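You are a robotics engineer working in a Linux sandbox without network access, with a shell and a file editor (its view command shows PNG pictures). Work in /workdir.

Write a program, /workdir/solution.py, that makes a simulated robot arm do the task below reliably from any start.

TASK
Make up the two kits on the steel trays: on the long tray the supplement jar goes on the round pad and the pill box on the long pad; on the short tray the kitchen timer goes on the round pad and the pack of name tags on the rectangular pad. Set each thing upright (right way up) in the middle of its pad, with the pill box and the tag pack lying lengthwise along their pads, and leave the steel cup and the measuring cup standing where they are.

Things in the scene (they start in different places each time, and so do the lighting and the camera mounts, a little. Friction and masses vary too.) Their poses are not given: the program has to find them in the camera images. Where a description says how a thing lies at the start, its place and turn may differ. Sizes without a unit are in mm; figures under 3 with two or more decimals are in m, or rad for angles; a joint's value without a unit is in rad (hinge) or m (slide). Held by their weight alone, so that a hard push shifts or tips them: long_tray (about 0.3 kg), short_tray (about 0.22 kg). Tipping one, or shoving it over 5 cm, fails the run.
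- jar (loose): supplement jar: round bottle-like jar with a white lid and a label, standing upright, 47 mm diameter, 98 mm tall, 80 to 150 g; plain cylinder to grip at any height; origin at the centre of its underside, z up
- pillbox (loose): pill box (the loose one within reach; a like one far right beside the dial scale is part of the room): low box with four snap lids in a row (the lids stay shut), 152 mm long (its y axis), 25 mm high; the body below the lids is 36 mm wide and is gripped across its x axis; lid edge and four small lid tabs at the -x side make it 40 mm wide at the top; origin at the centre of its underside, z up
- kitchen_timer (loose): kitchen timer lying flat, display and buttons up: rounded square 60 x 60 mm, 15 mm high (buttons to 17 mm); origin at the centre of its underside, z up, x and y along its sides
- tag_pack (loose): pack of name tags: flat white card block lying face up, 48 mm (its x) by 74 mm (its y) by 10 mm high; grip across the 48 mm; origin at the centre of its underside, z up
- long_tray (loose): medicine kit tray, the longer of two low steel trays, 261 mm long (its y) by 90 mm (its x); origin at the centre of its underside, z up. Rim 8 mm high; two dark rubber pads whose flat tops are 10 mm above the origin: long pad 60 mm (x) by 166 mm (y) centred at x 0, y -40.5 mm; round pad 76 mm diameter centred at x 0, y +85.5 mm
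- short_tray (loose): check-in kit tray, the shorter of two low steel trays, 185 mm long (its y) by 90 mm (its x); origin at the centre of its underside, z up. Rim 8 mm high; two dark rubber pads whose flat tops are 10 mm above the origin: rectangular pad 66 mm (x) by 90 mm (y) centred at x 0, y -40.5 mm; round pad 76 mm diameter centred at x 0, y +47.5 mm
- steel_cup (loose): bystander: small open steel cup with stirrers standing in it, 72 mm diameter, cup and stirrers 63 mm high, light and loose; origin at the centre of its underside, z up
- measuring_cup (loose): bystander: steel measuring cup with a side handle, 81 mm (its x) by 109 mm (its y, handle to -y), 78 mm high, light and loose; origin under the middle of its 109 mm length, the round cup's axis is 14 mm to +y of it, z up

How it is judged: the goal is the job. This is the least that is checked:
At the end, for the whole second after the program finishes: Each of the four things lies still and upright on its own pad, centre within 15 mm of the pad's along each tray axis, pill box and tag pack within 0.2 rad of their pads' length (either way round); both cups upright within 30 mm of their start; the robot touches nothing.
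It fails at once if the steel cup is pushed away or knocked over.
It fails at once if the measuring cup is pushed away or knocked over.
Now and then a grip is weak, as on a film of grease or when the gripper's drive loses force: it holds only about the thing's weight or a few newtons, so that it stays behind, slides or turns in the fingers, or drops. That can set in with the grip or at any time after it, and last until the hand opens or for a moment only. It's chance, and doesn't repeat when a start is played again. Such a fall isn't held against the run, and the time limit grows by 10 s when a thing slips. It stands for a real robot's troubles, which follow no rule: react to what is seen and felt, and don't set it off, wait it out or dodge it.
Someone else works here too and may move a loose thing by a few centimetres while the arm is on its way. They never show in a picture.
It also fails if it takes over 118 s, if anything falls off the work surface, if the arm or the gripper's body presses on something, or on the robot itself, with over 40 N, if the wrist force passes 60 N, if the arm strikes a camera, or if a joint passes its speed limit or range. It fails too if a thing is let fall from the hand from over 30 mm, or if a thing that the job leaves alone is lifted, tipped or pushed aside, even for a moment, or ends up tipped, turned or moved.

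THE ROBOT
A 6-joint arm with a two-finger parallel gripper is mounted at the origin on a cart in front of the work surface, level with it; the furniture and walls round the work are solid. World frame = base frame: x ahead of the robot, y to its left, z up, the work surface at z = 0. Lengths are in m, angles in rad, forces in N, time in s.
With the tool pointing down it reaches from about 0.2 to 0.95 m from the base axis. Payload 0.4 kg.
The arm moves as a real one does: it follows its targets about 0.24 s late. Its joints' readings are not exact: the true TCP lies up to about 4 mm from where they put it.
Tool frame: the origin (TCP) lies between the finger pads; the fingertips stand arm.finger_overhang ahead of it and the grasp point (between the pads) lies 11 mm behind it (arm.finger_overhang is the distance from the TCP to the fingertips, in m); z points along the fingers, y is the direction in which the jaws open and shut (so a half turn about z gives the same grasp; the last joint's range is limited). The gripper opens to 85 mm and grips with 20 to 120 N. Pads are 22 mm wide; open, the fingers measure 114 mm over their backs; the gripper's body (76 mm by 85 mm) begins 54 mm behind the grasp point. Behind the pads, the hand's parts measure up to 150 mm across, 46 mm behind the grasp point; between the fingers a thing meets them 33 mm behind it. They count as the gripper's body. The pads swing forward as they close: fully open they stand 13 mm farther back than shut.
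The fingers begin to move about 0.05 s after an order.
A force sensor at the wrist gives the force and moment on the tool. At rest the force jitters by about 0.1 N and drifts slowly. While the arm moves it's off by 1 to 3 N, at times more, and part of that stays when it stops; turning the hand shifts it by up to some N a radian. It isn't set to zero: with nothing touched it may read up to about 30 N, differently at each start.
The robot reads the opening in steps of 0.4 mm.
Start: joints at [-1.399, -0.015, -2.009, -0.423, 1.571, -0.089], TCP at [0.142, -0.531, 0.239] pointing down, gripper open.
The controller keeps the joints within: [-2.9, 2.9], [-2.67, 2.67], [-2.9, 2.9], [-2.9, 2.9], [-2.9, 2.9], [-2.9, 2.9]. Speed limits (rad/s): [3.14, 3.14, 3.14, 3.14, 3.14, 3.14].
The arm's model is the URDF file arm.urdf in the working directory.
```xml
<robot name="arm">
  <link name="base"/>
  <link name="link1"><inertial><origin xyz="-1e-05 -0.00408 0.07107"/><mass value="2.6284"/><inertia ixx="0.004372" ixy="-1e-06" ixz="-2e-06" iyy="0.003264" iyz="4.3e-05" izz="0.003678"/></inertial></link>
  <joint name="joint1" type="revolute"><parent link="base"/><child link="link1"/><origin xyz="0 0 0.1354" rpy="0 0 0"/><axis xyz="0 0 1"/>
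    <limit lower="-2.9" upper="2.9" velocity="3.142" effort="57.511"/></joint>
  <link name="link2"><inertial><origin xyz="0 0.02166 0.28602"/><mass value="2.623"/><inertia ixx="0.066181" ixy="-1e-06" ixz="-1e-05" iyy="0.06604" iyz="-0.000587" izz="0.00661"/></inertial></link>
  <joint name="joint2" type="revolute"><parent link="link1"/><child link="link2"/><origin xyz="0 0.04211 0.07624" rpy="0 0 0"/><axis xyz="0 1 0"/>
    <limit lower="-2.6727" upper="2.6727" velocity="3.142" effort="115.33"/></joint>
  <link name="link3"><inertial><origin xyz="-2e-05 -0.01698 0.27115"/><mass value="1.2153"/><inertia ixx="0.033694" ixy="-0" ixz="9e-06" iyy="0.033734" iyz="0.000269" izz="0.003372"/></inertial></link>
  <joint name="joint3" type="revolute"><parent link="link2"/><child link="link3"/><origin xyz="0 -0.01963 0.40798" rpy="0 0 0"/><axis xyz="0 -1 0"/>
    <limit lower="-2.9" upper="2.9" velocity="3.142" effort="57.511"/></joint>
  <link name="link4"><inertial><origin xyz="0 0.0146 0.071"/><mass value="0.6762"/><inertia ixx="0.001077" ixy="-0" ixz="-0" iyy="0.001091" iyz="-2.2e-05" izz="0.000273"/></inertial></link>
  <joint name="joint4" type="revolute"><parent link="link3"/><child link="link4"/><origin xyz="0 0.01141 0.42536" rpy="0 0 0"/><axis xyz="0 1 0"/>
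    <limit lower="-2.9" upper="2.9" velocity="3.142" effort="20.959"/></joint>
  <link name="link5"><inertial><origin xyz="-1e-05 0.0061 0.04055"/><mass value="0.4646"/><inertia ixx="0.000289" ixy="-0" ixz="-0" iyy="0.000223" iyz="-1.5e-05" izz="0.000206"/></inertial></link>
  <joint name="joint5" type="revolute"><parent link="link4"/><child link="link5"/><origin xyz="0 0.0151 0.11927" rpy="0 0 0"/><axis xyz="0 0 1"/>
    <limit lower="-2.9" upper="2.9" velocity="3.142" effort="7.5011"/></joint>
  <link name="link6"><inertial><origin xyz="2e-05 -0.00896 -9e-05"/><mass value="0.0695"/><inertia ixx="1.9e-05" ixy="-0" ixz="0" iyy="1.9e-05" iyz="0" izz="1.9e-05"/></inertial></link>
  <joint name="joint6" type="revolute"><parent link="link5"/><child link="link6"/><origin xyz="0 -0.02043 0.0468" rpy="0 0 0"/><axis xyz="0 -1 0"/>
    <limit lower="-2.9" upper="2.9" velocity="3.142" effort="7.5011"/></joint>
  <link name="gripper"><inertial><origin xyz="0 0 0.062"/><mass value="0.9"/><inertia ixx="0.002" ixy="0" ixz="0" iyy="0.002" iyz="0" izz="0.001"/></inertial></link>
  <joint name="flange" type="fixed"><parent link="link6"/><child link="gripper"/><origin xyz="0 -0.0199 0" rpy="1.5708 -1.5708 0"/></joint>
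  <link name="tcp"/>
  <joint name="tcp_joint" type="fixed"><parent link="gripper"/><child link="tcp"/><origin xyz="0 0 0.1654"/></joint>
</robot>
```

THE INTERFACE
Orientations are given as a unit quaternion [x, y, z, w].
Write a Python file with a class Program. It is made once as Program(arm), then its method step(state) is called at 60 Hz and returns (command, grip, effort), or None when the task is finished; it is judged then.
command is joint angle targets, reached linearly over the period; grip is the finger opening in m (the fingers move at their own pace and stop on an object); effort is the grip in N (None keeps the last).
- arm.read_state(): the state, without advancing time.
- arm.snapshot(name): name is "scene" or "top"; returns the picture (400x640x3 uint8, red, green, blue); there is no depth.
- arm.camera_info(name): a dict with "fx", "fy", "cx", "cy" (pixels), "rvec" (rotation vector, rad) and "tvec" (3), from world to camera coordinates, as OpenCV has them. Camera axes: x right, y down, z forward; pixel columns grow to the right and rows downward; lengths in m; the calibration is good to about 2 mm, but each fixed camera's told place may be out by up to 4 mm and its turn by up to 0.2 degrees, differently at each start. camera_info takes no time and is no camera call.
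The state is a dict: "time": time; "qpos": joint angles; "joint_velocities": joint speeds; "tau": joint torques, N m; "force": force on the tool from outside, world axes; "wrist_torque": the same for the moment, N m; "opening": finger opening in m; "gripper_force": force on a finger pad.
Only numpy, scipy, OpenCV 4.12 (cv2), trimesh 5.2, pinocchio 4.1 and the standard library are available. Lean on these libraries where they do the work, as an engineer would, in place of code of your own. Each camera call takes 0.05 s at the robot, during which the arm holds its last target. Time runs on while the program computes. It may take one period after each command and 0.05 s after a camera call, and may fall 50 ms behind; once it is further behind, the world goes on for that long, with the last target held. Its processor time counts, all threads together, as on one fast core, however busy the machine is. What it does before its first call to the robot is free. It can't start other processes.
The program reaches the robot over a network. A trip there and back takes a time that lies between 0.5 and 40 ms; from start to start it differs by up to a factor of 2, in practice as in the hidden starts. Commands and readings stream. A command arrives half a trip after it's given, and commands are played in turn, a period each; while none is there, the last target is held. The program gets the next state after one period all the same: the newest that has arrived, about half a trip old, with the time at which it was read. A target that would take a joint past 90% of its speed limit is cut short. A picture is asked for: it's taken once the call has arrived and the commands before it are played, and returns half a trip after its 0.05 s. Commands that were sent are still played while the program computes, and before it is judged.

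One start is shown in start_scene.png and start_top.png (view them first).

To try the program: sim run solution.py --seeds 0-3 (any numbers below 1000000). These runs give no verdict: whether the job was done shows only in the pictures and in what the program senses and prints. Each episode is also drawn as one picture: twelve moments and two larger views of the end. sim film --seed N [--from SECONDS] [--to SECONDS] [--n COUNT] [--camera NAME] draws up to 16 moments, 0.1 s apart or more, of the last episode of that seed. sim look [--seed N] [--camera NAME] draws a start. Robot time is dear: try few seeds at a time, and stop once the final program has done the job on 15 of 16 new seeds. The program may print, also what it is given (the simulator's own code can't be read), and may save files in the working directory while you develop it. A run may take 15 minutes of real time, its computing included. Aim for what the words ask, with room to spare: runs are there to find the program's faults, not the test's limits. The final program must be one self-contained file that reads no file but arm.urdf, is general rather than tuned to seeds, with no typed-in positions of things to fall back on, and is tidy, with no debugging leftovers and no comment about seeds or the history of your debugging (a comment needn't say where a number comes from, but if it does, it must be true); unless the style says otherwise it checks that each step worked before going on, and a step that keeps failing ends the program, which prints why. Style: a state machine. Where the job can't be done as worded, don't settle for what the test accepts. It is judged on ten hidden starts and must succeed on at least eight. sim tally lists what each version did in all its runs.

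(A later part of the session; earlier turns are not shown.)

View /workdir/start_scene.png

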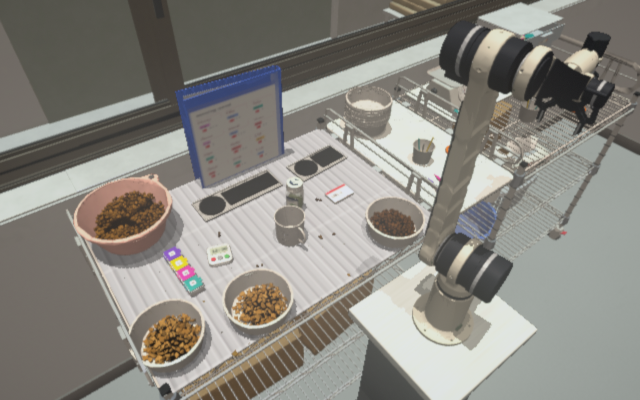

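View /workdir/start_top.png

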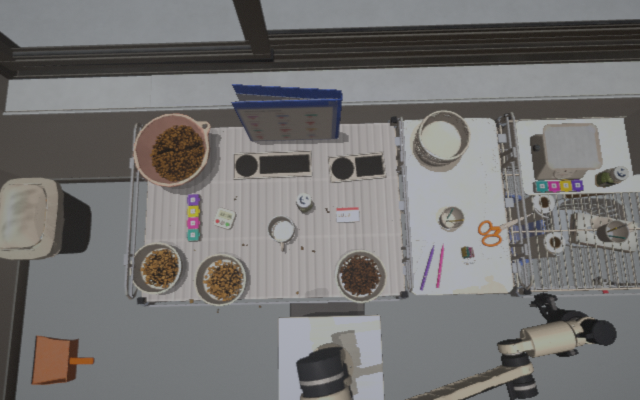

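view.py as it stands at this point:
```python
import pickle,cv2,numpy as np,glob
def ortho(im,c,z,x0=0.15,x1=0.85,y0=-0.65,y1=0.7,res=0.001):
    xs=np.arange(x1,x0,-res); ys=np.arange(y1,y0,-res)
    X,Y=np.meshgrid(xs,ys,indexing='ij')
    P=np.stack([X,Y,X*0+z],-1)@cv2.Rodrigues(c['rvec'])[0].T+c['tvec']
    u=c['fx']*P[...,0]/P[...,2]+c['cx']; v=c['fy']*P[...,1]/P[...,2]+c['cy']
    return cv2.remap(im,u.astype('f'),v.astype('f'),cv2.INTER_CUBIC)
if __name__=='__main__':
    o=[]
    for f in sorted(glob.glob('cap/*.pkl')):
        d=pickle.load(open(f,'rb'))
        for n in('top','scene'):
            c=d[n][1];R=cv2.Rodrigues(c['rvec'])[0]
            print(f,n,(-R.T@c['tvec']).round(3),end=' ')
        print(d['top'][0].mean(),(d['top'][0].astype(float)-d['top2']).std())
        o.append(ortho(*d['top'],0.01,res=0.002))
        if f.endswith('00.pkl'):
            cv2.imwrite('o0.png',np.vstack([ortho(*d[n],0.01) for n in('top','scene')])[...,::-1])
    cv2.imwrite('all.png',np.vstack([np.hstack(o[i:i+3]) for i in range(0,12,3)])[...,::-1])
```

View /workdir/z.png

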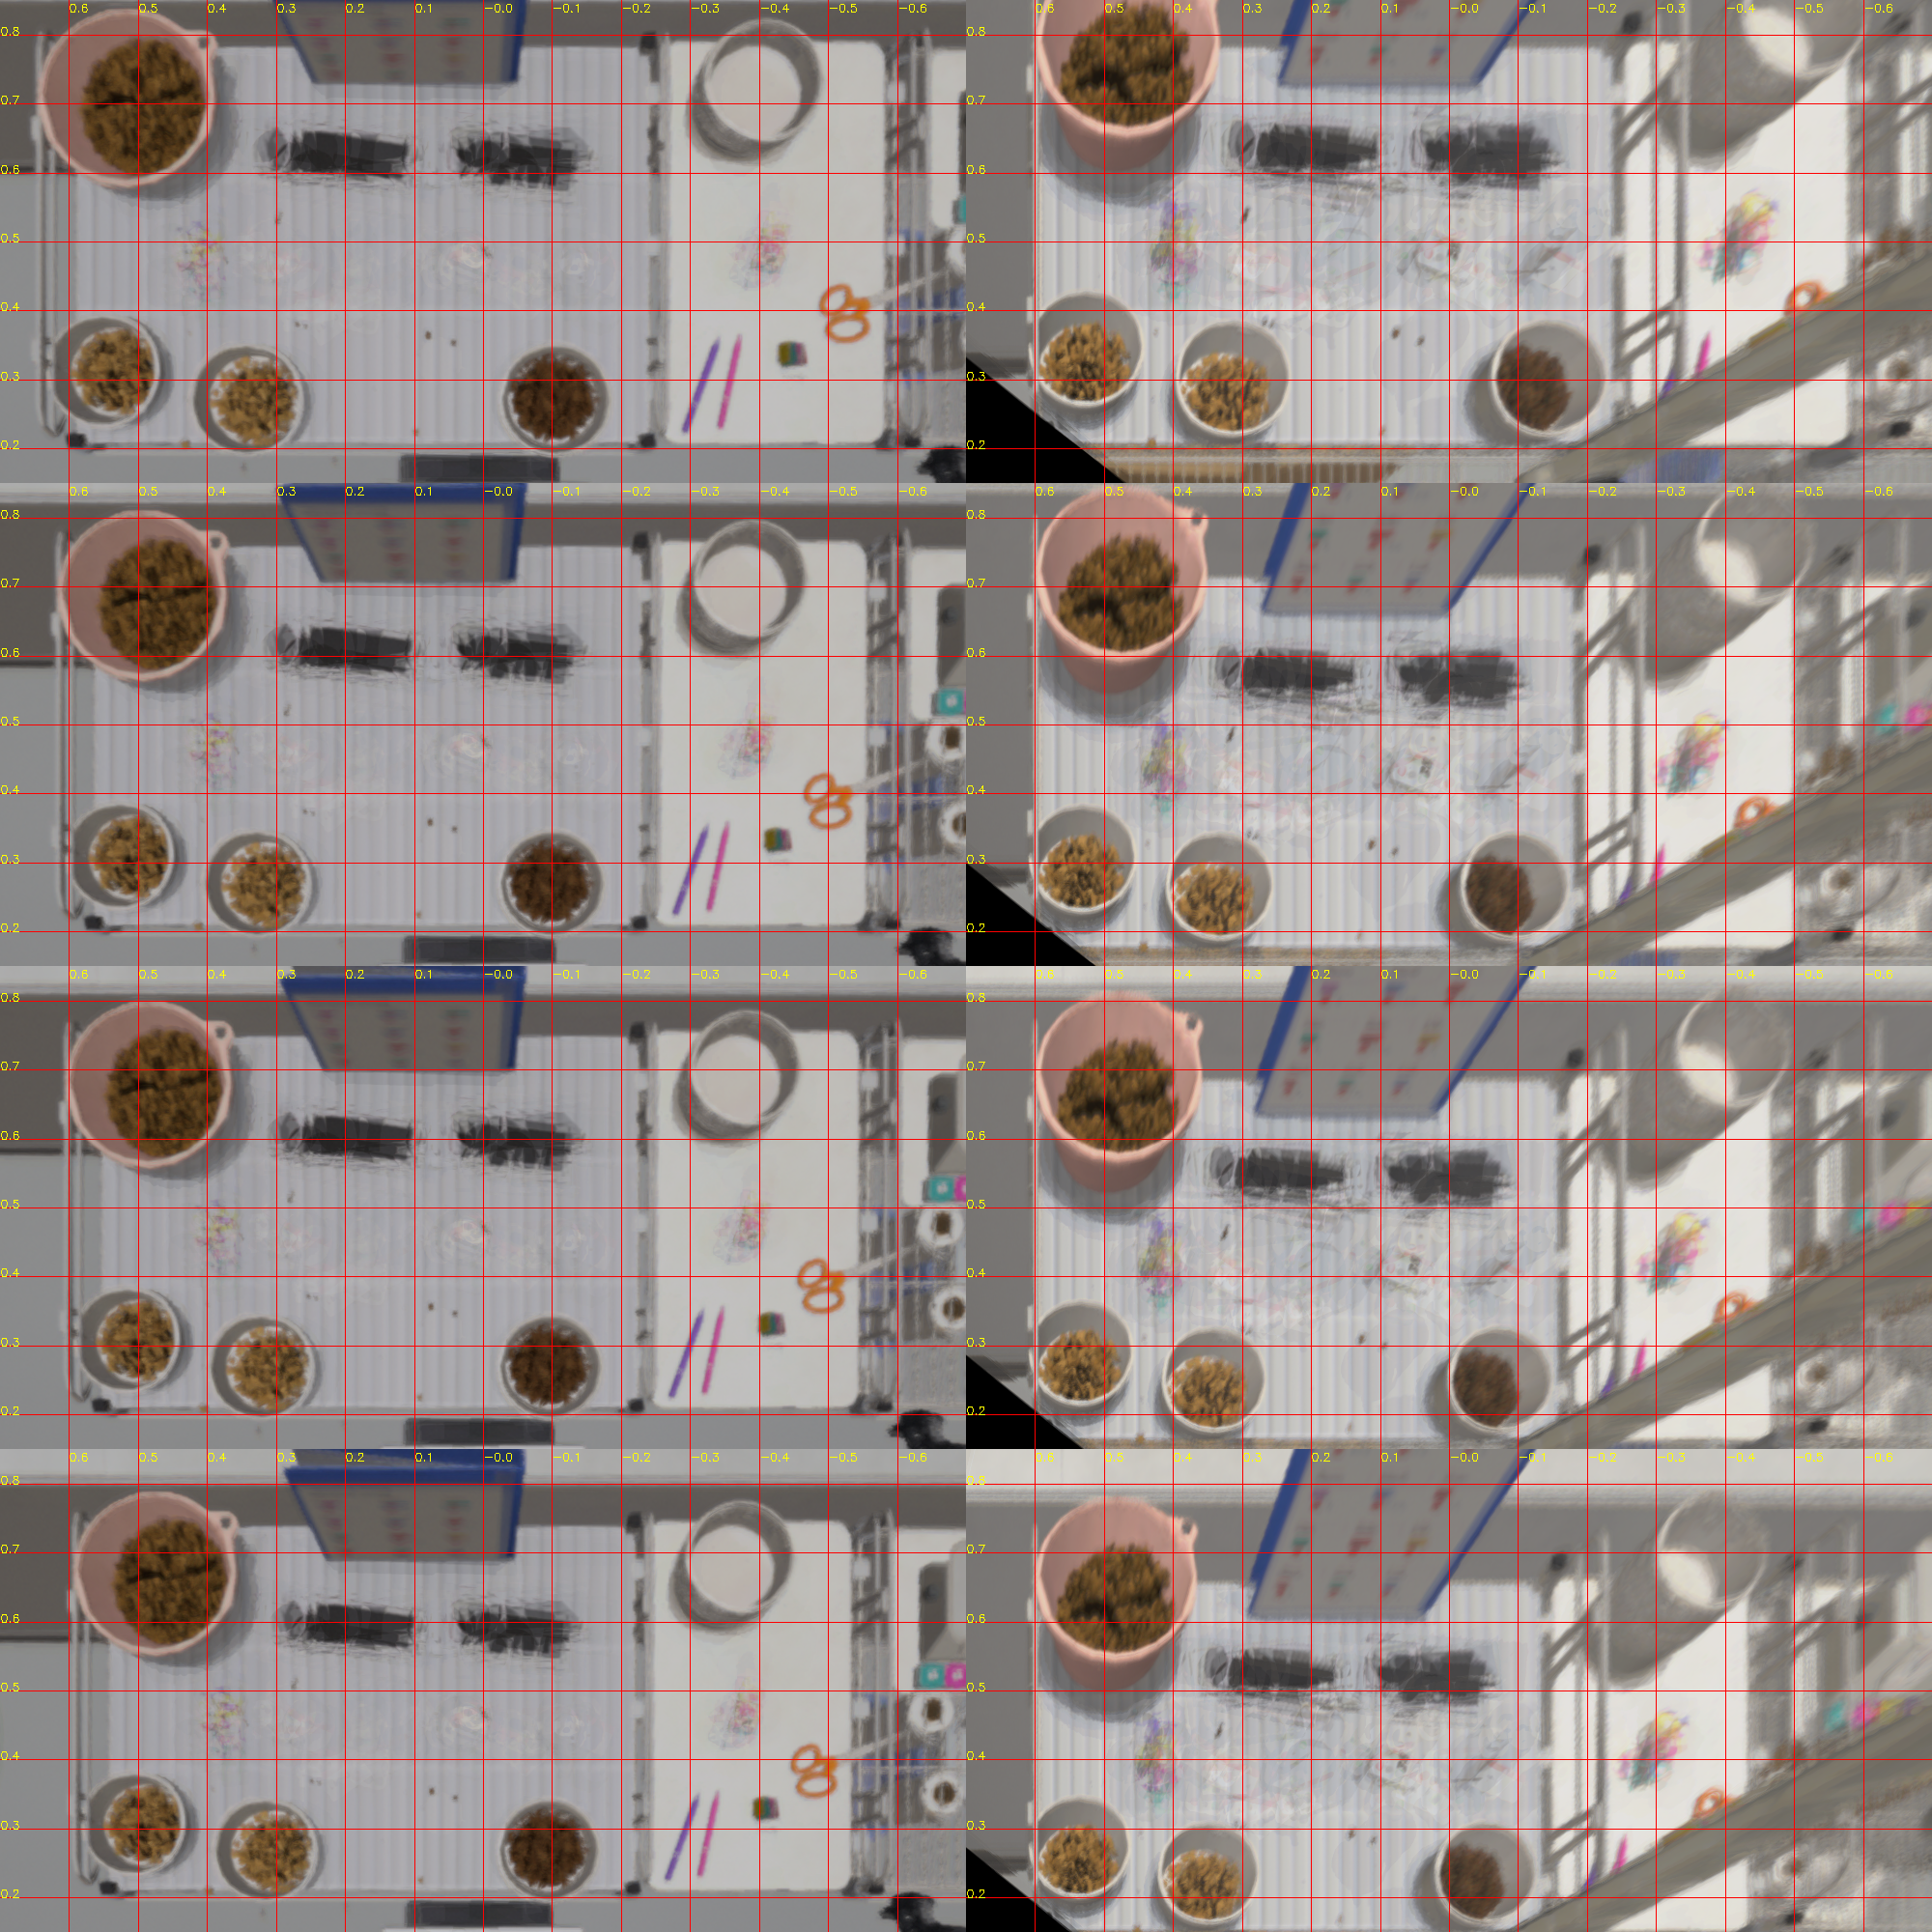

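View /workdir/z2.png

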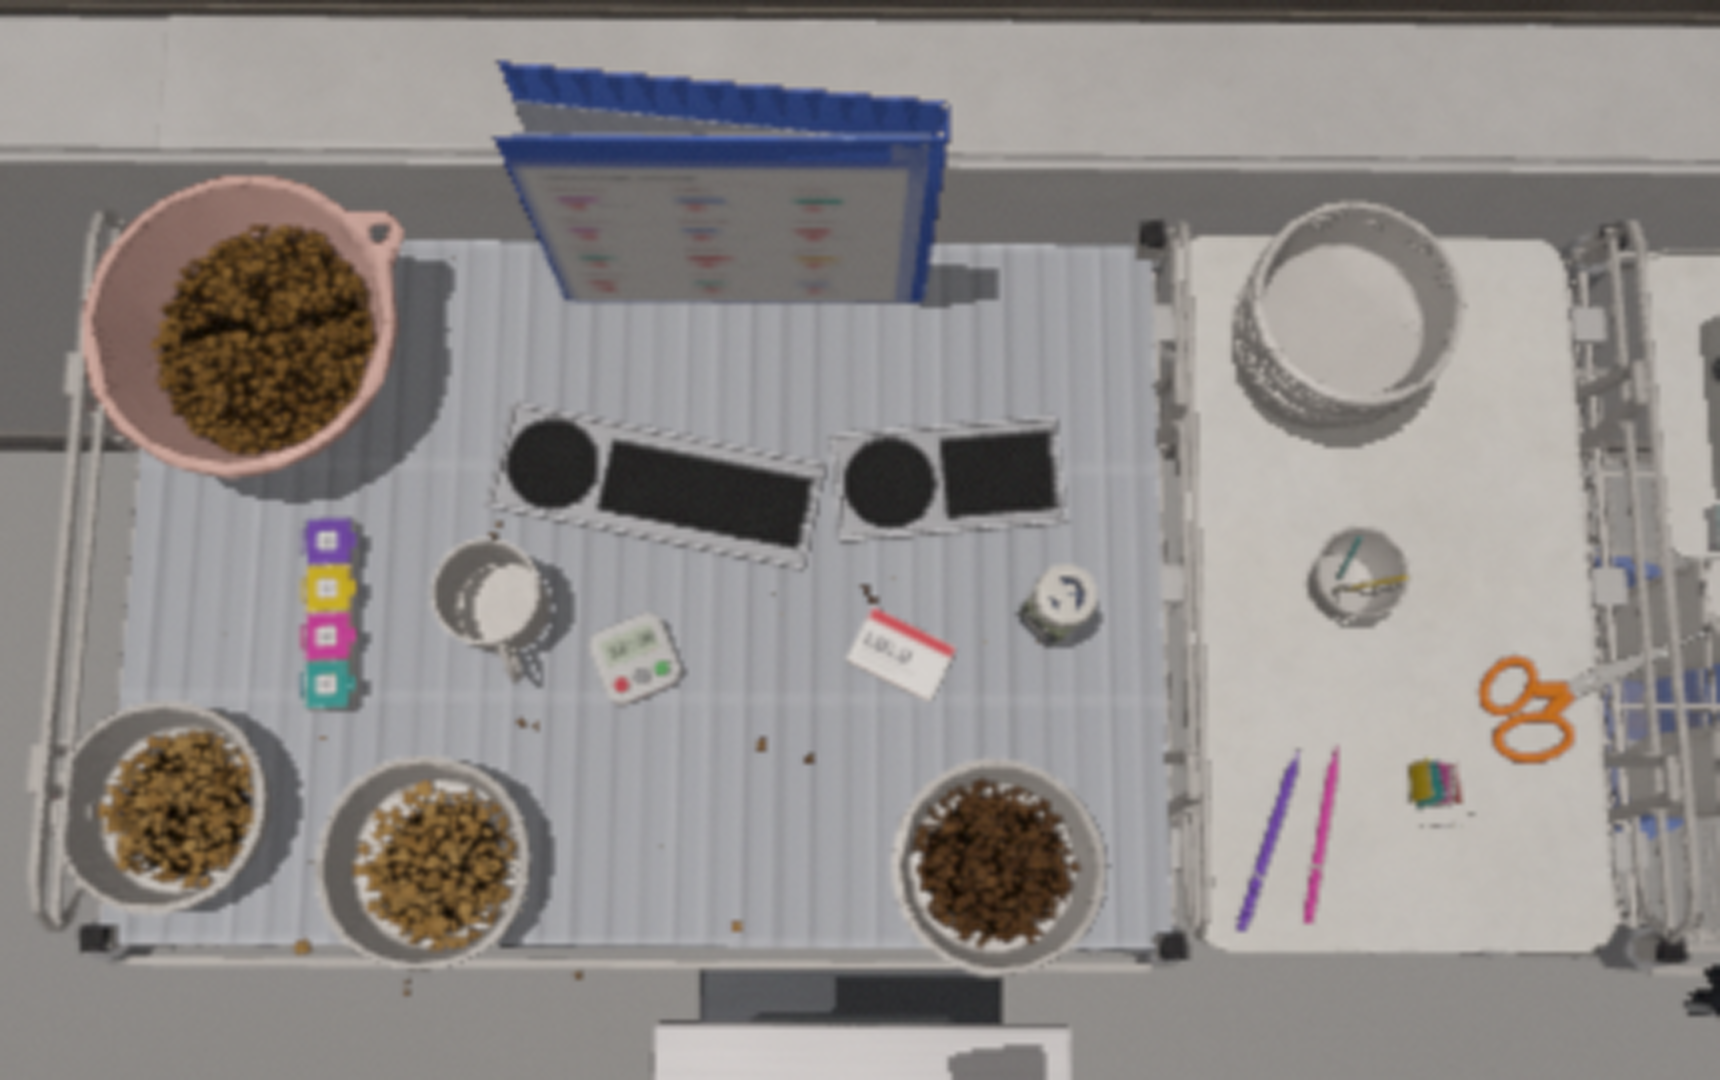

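```bash
cd /workdir; cat > v4.py <<'E'
from view import *
from scipy.optimize import minimize
D=[pickle.load(open(f,'rb')) for f in sorted(glob.glob('cap/*.pkl'))]
def PM(c): return np.array([[c['fx'],0,c['cx']],[0,c['fy'],c['cy']],[0,0,1]])@np.c_[cv2.Rodrigues(c['rvec'])[0],c['tvec']]
d=D[1]
for nm,a,b in (('board L',(497,140),(410,240)),('board R',(945,135),(745,135)),('rail end',(1185,232),(922,260)),('rail2',(1635,228),(1168,132)),('board bl',(566,298),(505,565))):
    X=cv2.triangulatePoints(PM(d['top'][1]),PM(d['scene'][1]),np.array([110+(a[0]+.5)/4-.5,60+(a[1]+.5)/4-.5]),np.array([50+(b[0]+.5)/3.5-.5,40+(b[1]+.5)/3.5-.5]));print(nm,(X[:3]/X[3]).ravel().round(3))
# rough px in all.png (2mm) : per seed
def w(i,u,v): return 0.85-(v-350*(i//3))*.002, 0.7-(u-675*(i%3))*.002
pos={'timer':[(377,197),(935,208),(1560,186),(262,577),(932,525),(1605,545),(312,882),(1058,915),(1542,911),(339,1266),(1016,1236),(1531,1236)],
'tag':[(223,225),(1040,205),(1783,198),(189,535),(1018,541),(1750,540),(207,904),(903,922),(1697,884),(281,1265),(887,1247),(1592,1281)],
'pill':[(561,168),(813,191),(1506,176),(524,524),(1229,542),(1909,524),(571,882),(1194,880),(1912,866),(151,1248),(830,1237),(1900,1224)],
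'jar':[(318,199),(1106,183),(1695,184),(390,553),(850,533),(1517,548),(400,889),(973,891),(1764,890),(437,1274),(930,1217),(1691,1235)]}
Z=dict(timer=.015,tag=.01,pill=.025,jar=.098)
def patch(im,c,p,z,hx,hy,res=.001):
    X,Y=np.meshgrid(np.arange(-hx,hx+1e-9,res),np.arange(-hy,hy+1e-9,res),indexing='ij')
    co,si=np.cos(p[2]),np.sin(p[2])
    P=np.stack([p[0]+co*X-si*Y,p[1]+si*X+co*Y,X*0+z,X*0+1],-1)@PM(c).T
    return cv2.remap(im.astype('f'),(P[...,0]/P[...,2]).astype('f'),(P[...,1]/P[...,2]).astype('f'),cv2.INTER_CUBIC)
def nz(a): a=a-a.mean((0,1)); l=a.mean(-1,keepdims=True); a=a-.6*l; return a/np.linalg.norm(a)
out=[];M={}
for k,(hx,hy),ref,yaw0 in (('timer',(.028,.028),5,-.1),('tag',(.026,.039),6,0),('pill',(.022,.078),6,np.pi/2),('jar',(.016,.016),1,0)):
    def xy(i):
        x,y=w(i,*pos[k][i]); c=D[i]['top'][1];C=-cv2.Rodrigues(c['rvec'])[0].T@c['tvec']
        return (C+(np.array([x,y,.01])-C)*(C[2]-Z[k])/(C[2]-.01))[:2]
    T=nz(patch(*D[ref]['top'],[*xy(ref),yaw0],Z[k],hx,hy))
    for it in range(2):
        ps=[]
        for i,d in enumerate(D):
            for n in('top','scene'):
                f=lambda p:-(nz(patch(*d[n],[p[0]/1e3,p[1]/1e3,p[2]/30],Z[k],hx,hy))*T).sum()
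                if n=='top': st=sorted(([*(xy(i)*1e3),a*30] for a in np.arange(0,6.28,.2)),key=f)[:4]
                else: st=[r.x]
                r=min((minimize(f,s,method='Nelder-Mead',options=dict(initial_simplex=np.array(s)+np.r_[[[0,0,0]],np.eye(3)*2],xatol=.05)) for s in st),key=lambda r:r.fun)
                ps.append((d[n],r.x/[1e3,1e3,30],r.fun))
        T=nz(np.mean([patch(*v,p,Z[k],hx,hy) for v,p,_ in ps],0))
    print(k); print(np.array([[*ps[2*i][1],*((ps[2*i+1][1]-ps[2*i][1])*1e3),ps[2*i][2],ps[2*i+1][2]] for i in range(12)]).round(3))
    M[k]=ps
    r=[]
    for s in (0,1):
        m=np.mean([patch(*v,p,Z[k],.04,.085 if k=='pill' else .045,.000125) for v,p,_ in ps[s::2]],0).clip(0,255).astype('uint8').copy()
        H,W=m.shape[:2]
        for j in range(-8,9):
            m[max(0,min(H-1,H//2+80*j)),::4]=255*(j==0);m[::4,max(0,min(W-1,W//2+80*j))]=255*(j==0)
        r.append(m)
    out.append(r)
A=np.hstack([np.vstack(out[i]) for i in(0,1,3)]);B=np.hstack(out[2]);
cv2.imwrite('z.png',A[...,::-1]);cv2.imwrite('z2.png',np.vstack(out[2])[...,::-1])
pickle.dump({k:[p for _,p,_ in v] for k,v in M.items()},open('ref.pkl','wb'))
E
python -c "
import numpy as np; np.set_printoptions(suppress=True,linewidth=200); exec(open('v4.py').read())"
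```

View /workdir/z.png

View /workdir/z2.png

```text
board L [0.728 0.243 0.315]
board R [ 0.744 -0.051  0.285]
rail end [ 0.766 -0.254  0.07 ]
rail2 [ 0.767 -0.606  0.08 ]
board bl [ 0.734  0.244 -0.002]
timer
[[ 0.453 -0.055  5.953  2.992 -1.269 10.088 -0.975 -0.97 ]
 [ 0.433  0.179  0.521 -8.286 -1.175 13.051 -0.975 -0.977]
 [ 0.48   0.28   0.793 -6.7    3.981  3.315 -0.953 -0.959]
 [ 0.395  0.174 -0.136  3.335  2.557  4.346 -0.972 -0.959]
 [ 0.499  0.186  0.681  3.913  0.218  9.63  -0.966 -0.977]
 [ 0.459  0.189  6.183  4.619  1.2   14.562 -0.952 -0.962]
 [ 0.484  0.078  5.834  4.435  0.6   -1.871 -0.957 -0.979]
 [ 0.422 -0.069  0.869 -5.826  1.444  8.986 -0.983 -0.965]
 [ 0.429  0.317 -0.092 -7.306  0.939  5.096 -0.967 -0.981]
 [ 0.417  0.021  6.144  7.244 -1.289 -5.244 -0.95  -0.95 ]
 [ 0.476  0.018  6.049  0.959 -0.747 17.244 -0.973 -0.945]
 [ 0.477  0.336  0.269  1.432  0.653  2.192 -0.96  -0.947]]
tag
[[ 0.4    0.253  0.272  3.142 -2.408  3.482 -0.992 -0.988]
 [ 0.437 -0.03   5.815 -9.537 -0.1    6.068 -0.988 -0.978]
 [ 0.454 -0.165  5.842 -7.954  7.819  4.668 -0.983 -0.97 ]
 [ 0.478  0.322  5.659  3.221  3.357  4.398 -0.981 -0.986]
 [ 0.469  0.012  0.335  4.908 -0.254 10.369 -0.973 -0.983]
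 [ 0.471 -0.102  6.329  6.414  0.442  9.256 -0.965 -0.979]
 [ 0.442  0.286  0.002  4.443  1.526  8.823 -0.977 -0.992]
 [ 0.404  0.245 -0.211 -5.165  0.596 -0.167 -0.985 -0.989]
 [ 0.481  0.005  5.884 -7.671  1.328  0.948 -0.985 -0.988]
 [ 0.422  0.139  0.388  7.083 -1.146  3.259 -0.961 -0.979]
 [ 0.454  0.275  5.895  0.751 -0.369 -1.965 -0.987 -0.985]
 [ 0.389  0.214  0.616  1.117  1.336 -0.28  -0.985 -0.98 ]]
pill
[[  0.512  -0.418   1.96    1.506   1.614  -2.544  -0.981  -0.976]
 [  0.467   0.422   1.652  -8.626  -0.969  -1.019  -0.964  -0.981]
 [  0.496   0.386   1.347  -7.94    4.254   2.853  -0.954  -0.962]
 [  0.5    -0.347   1.757   3.388   1.723 -10.171  -0.986  -0.978]
 [  0.463  -0.405   1.269   6.553  -1.543  10.193  -0.985  -0.98 ]
 [  0.499  -0.414   1.408   6.968  -0.12    4.675  -0.981  -0.974]
 [  0.483  -0.437   1.57    3.04    1.443  -1.634  -0.988  -0.984]
 [  0.487  -0.335   1.724  -8.145   2.887 -24.53   -0.986  -0.95 ]
 [  0.516  -0.418   1.521  -8.629   4.693   3.357  -0.988  -0.979]
 [  0.45    0.395   1.692   5.67    0.856  -2.282  -0.951  -0.989]
 [  0.472   0.387   1.72    0.397   0.464   1.086  -0.975  -0.99 ]
 [  0.501  -0.397   1.205   1.523   2.159  -0.977  -0.969  -0.945]]
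jar
[[   0.442    0.062    2.974    2.826   -1.539   -1.727   -0.978   -0.963]
 [   0.469   -0.149    6.285    9.259    7.141 -599.975   -0.971   -0.578]
 [   0.47     0.011    3.694   -8.487    6.684   64.959   -0.977   -0.92 ]
 [   0.435   -0.073    3.507    3.125    2.199   35.805   -0.966   -0.96 ]
 [   0.472    0.331    3.514    2.744    1.001    2.453   -0.977   -0.976]
 [   0.442    0.343    1.974    3.332    1.956  -21.303   -0.46    -0.464]
 [   0.459   -0.096    1.194    4.644    0.171   32.877   -0.968   -0.948]
 [   0.454    0.1      0.373   -6.035    1.191  186.158   -0.48    -0.438]
 [   0.456   -0.124    0.997   -8.028    2.626  -28.012   -0.97    -0.909]
 [   0.389   -0.165    6.225    6.515   -1.351  110.805   -0.481   -0.446]
 [   0.498    0.178    0.266    0.264    0.166  -91.372   -0.475   -0.439]
 [   0.463    0.019    4.909    1.422    1.534   17.248   -0.968   -0.951]]
```

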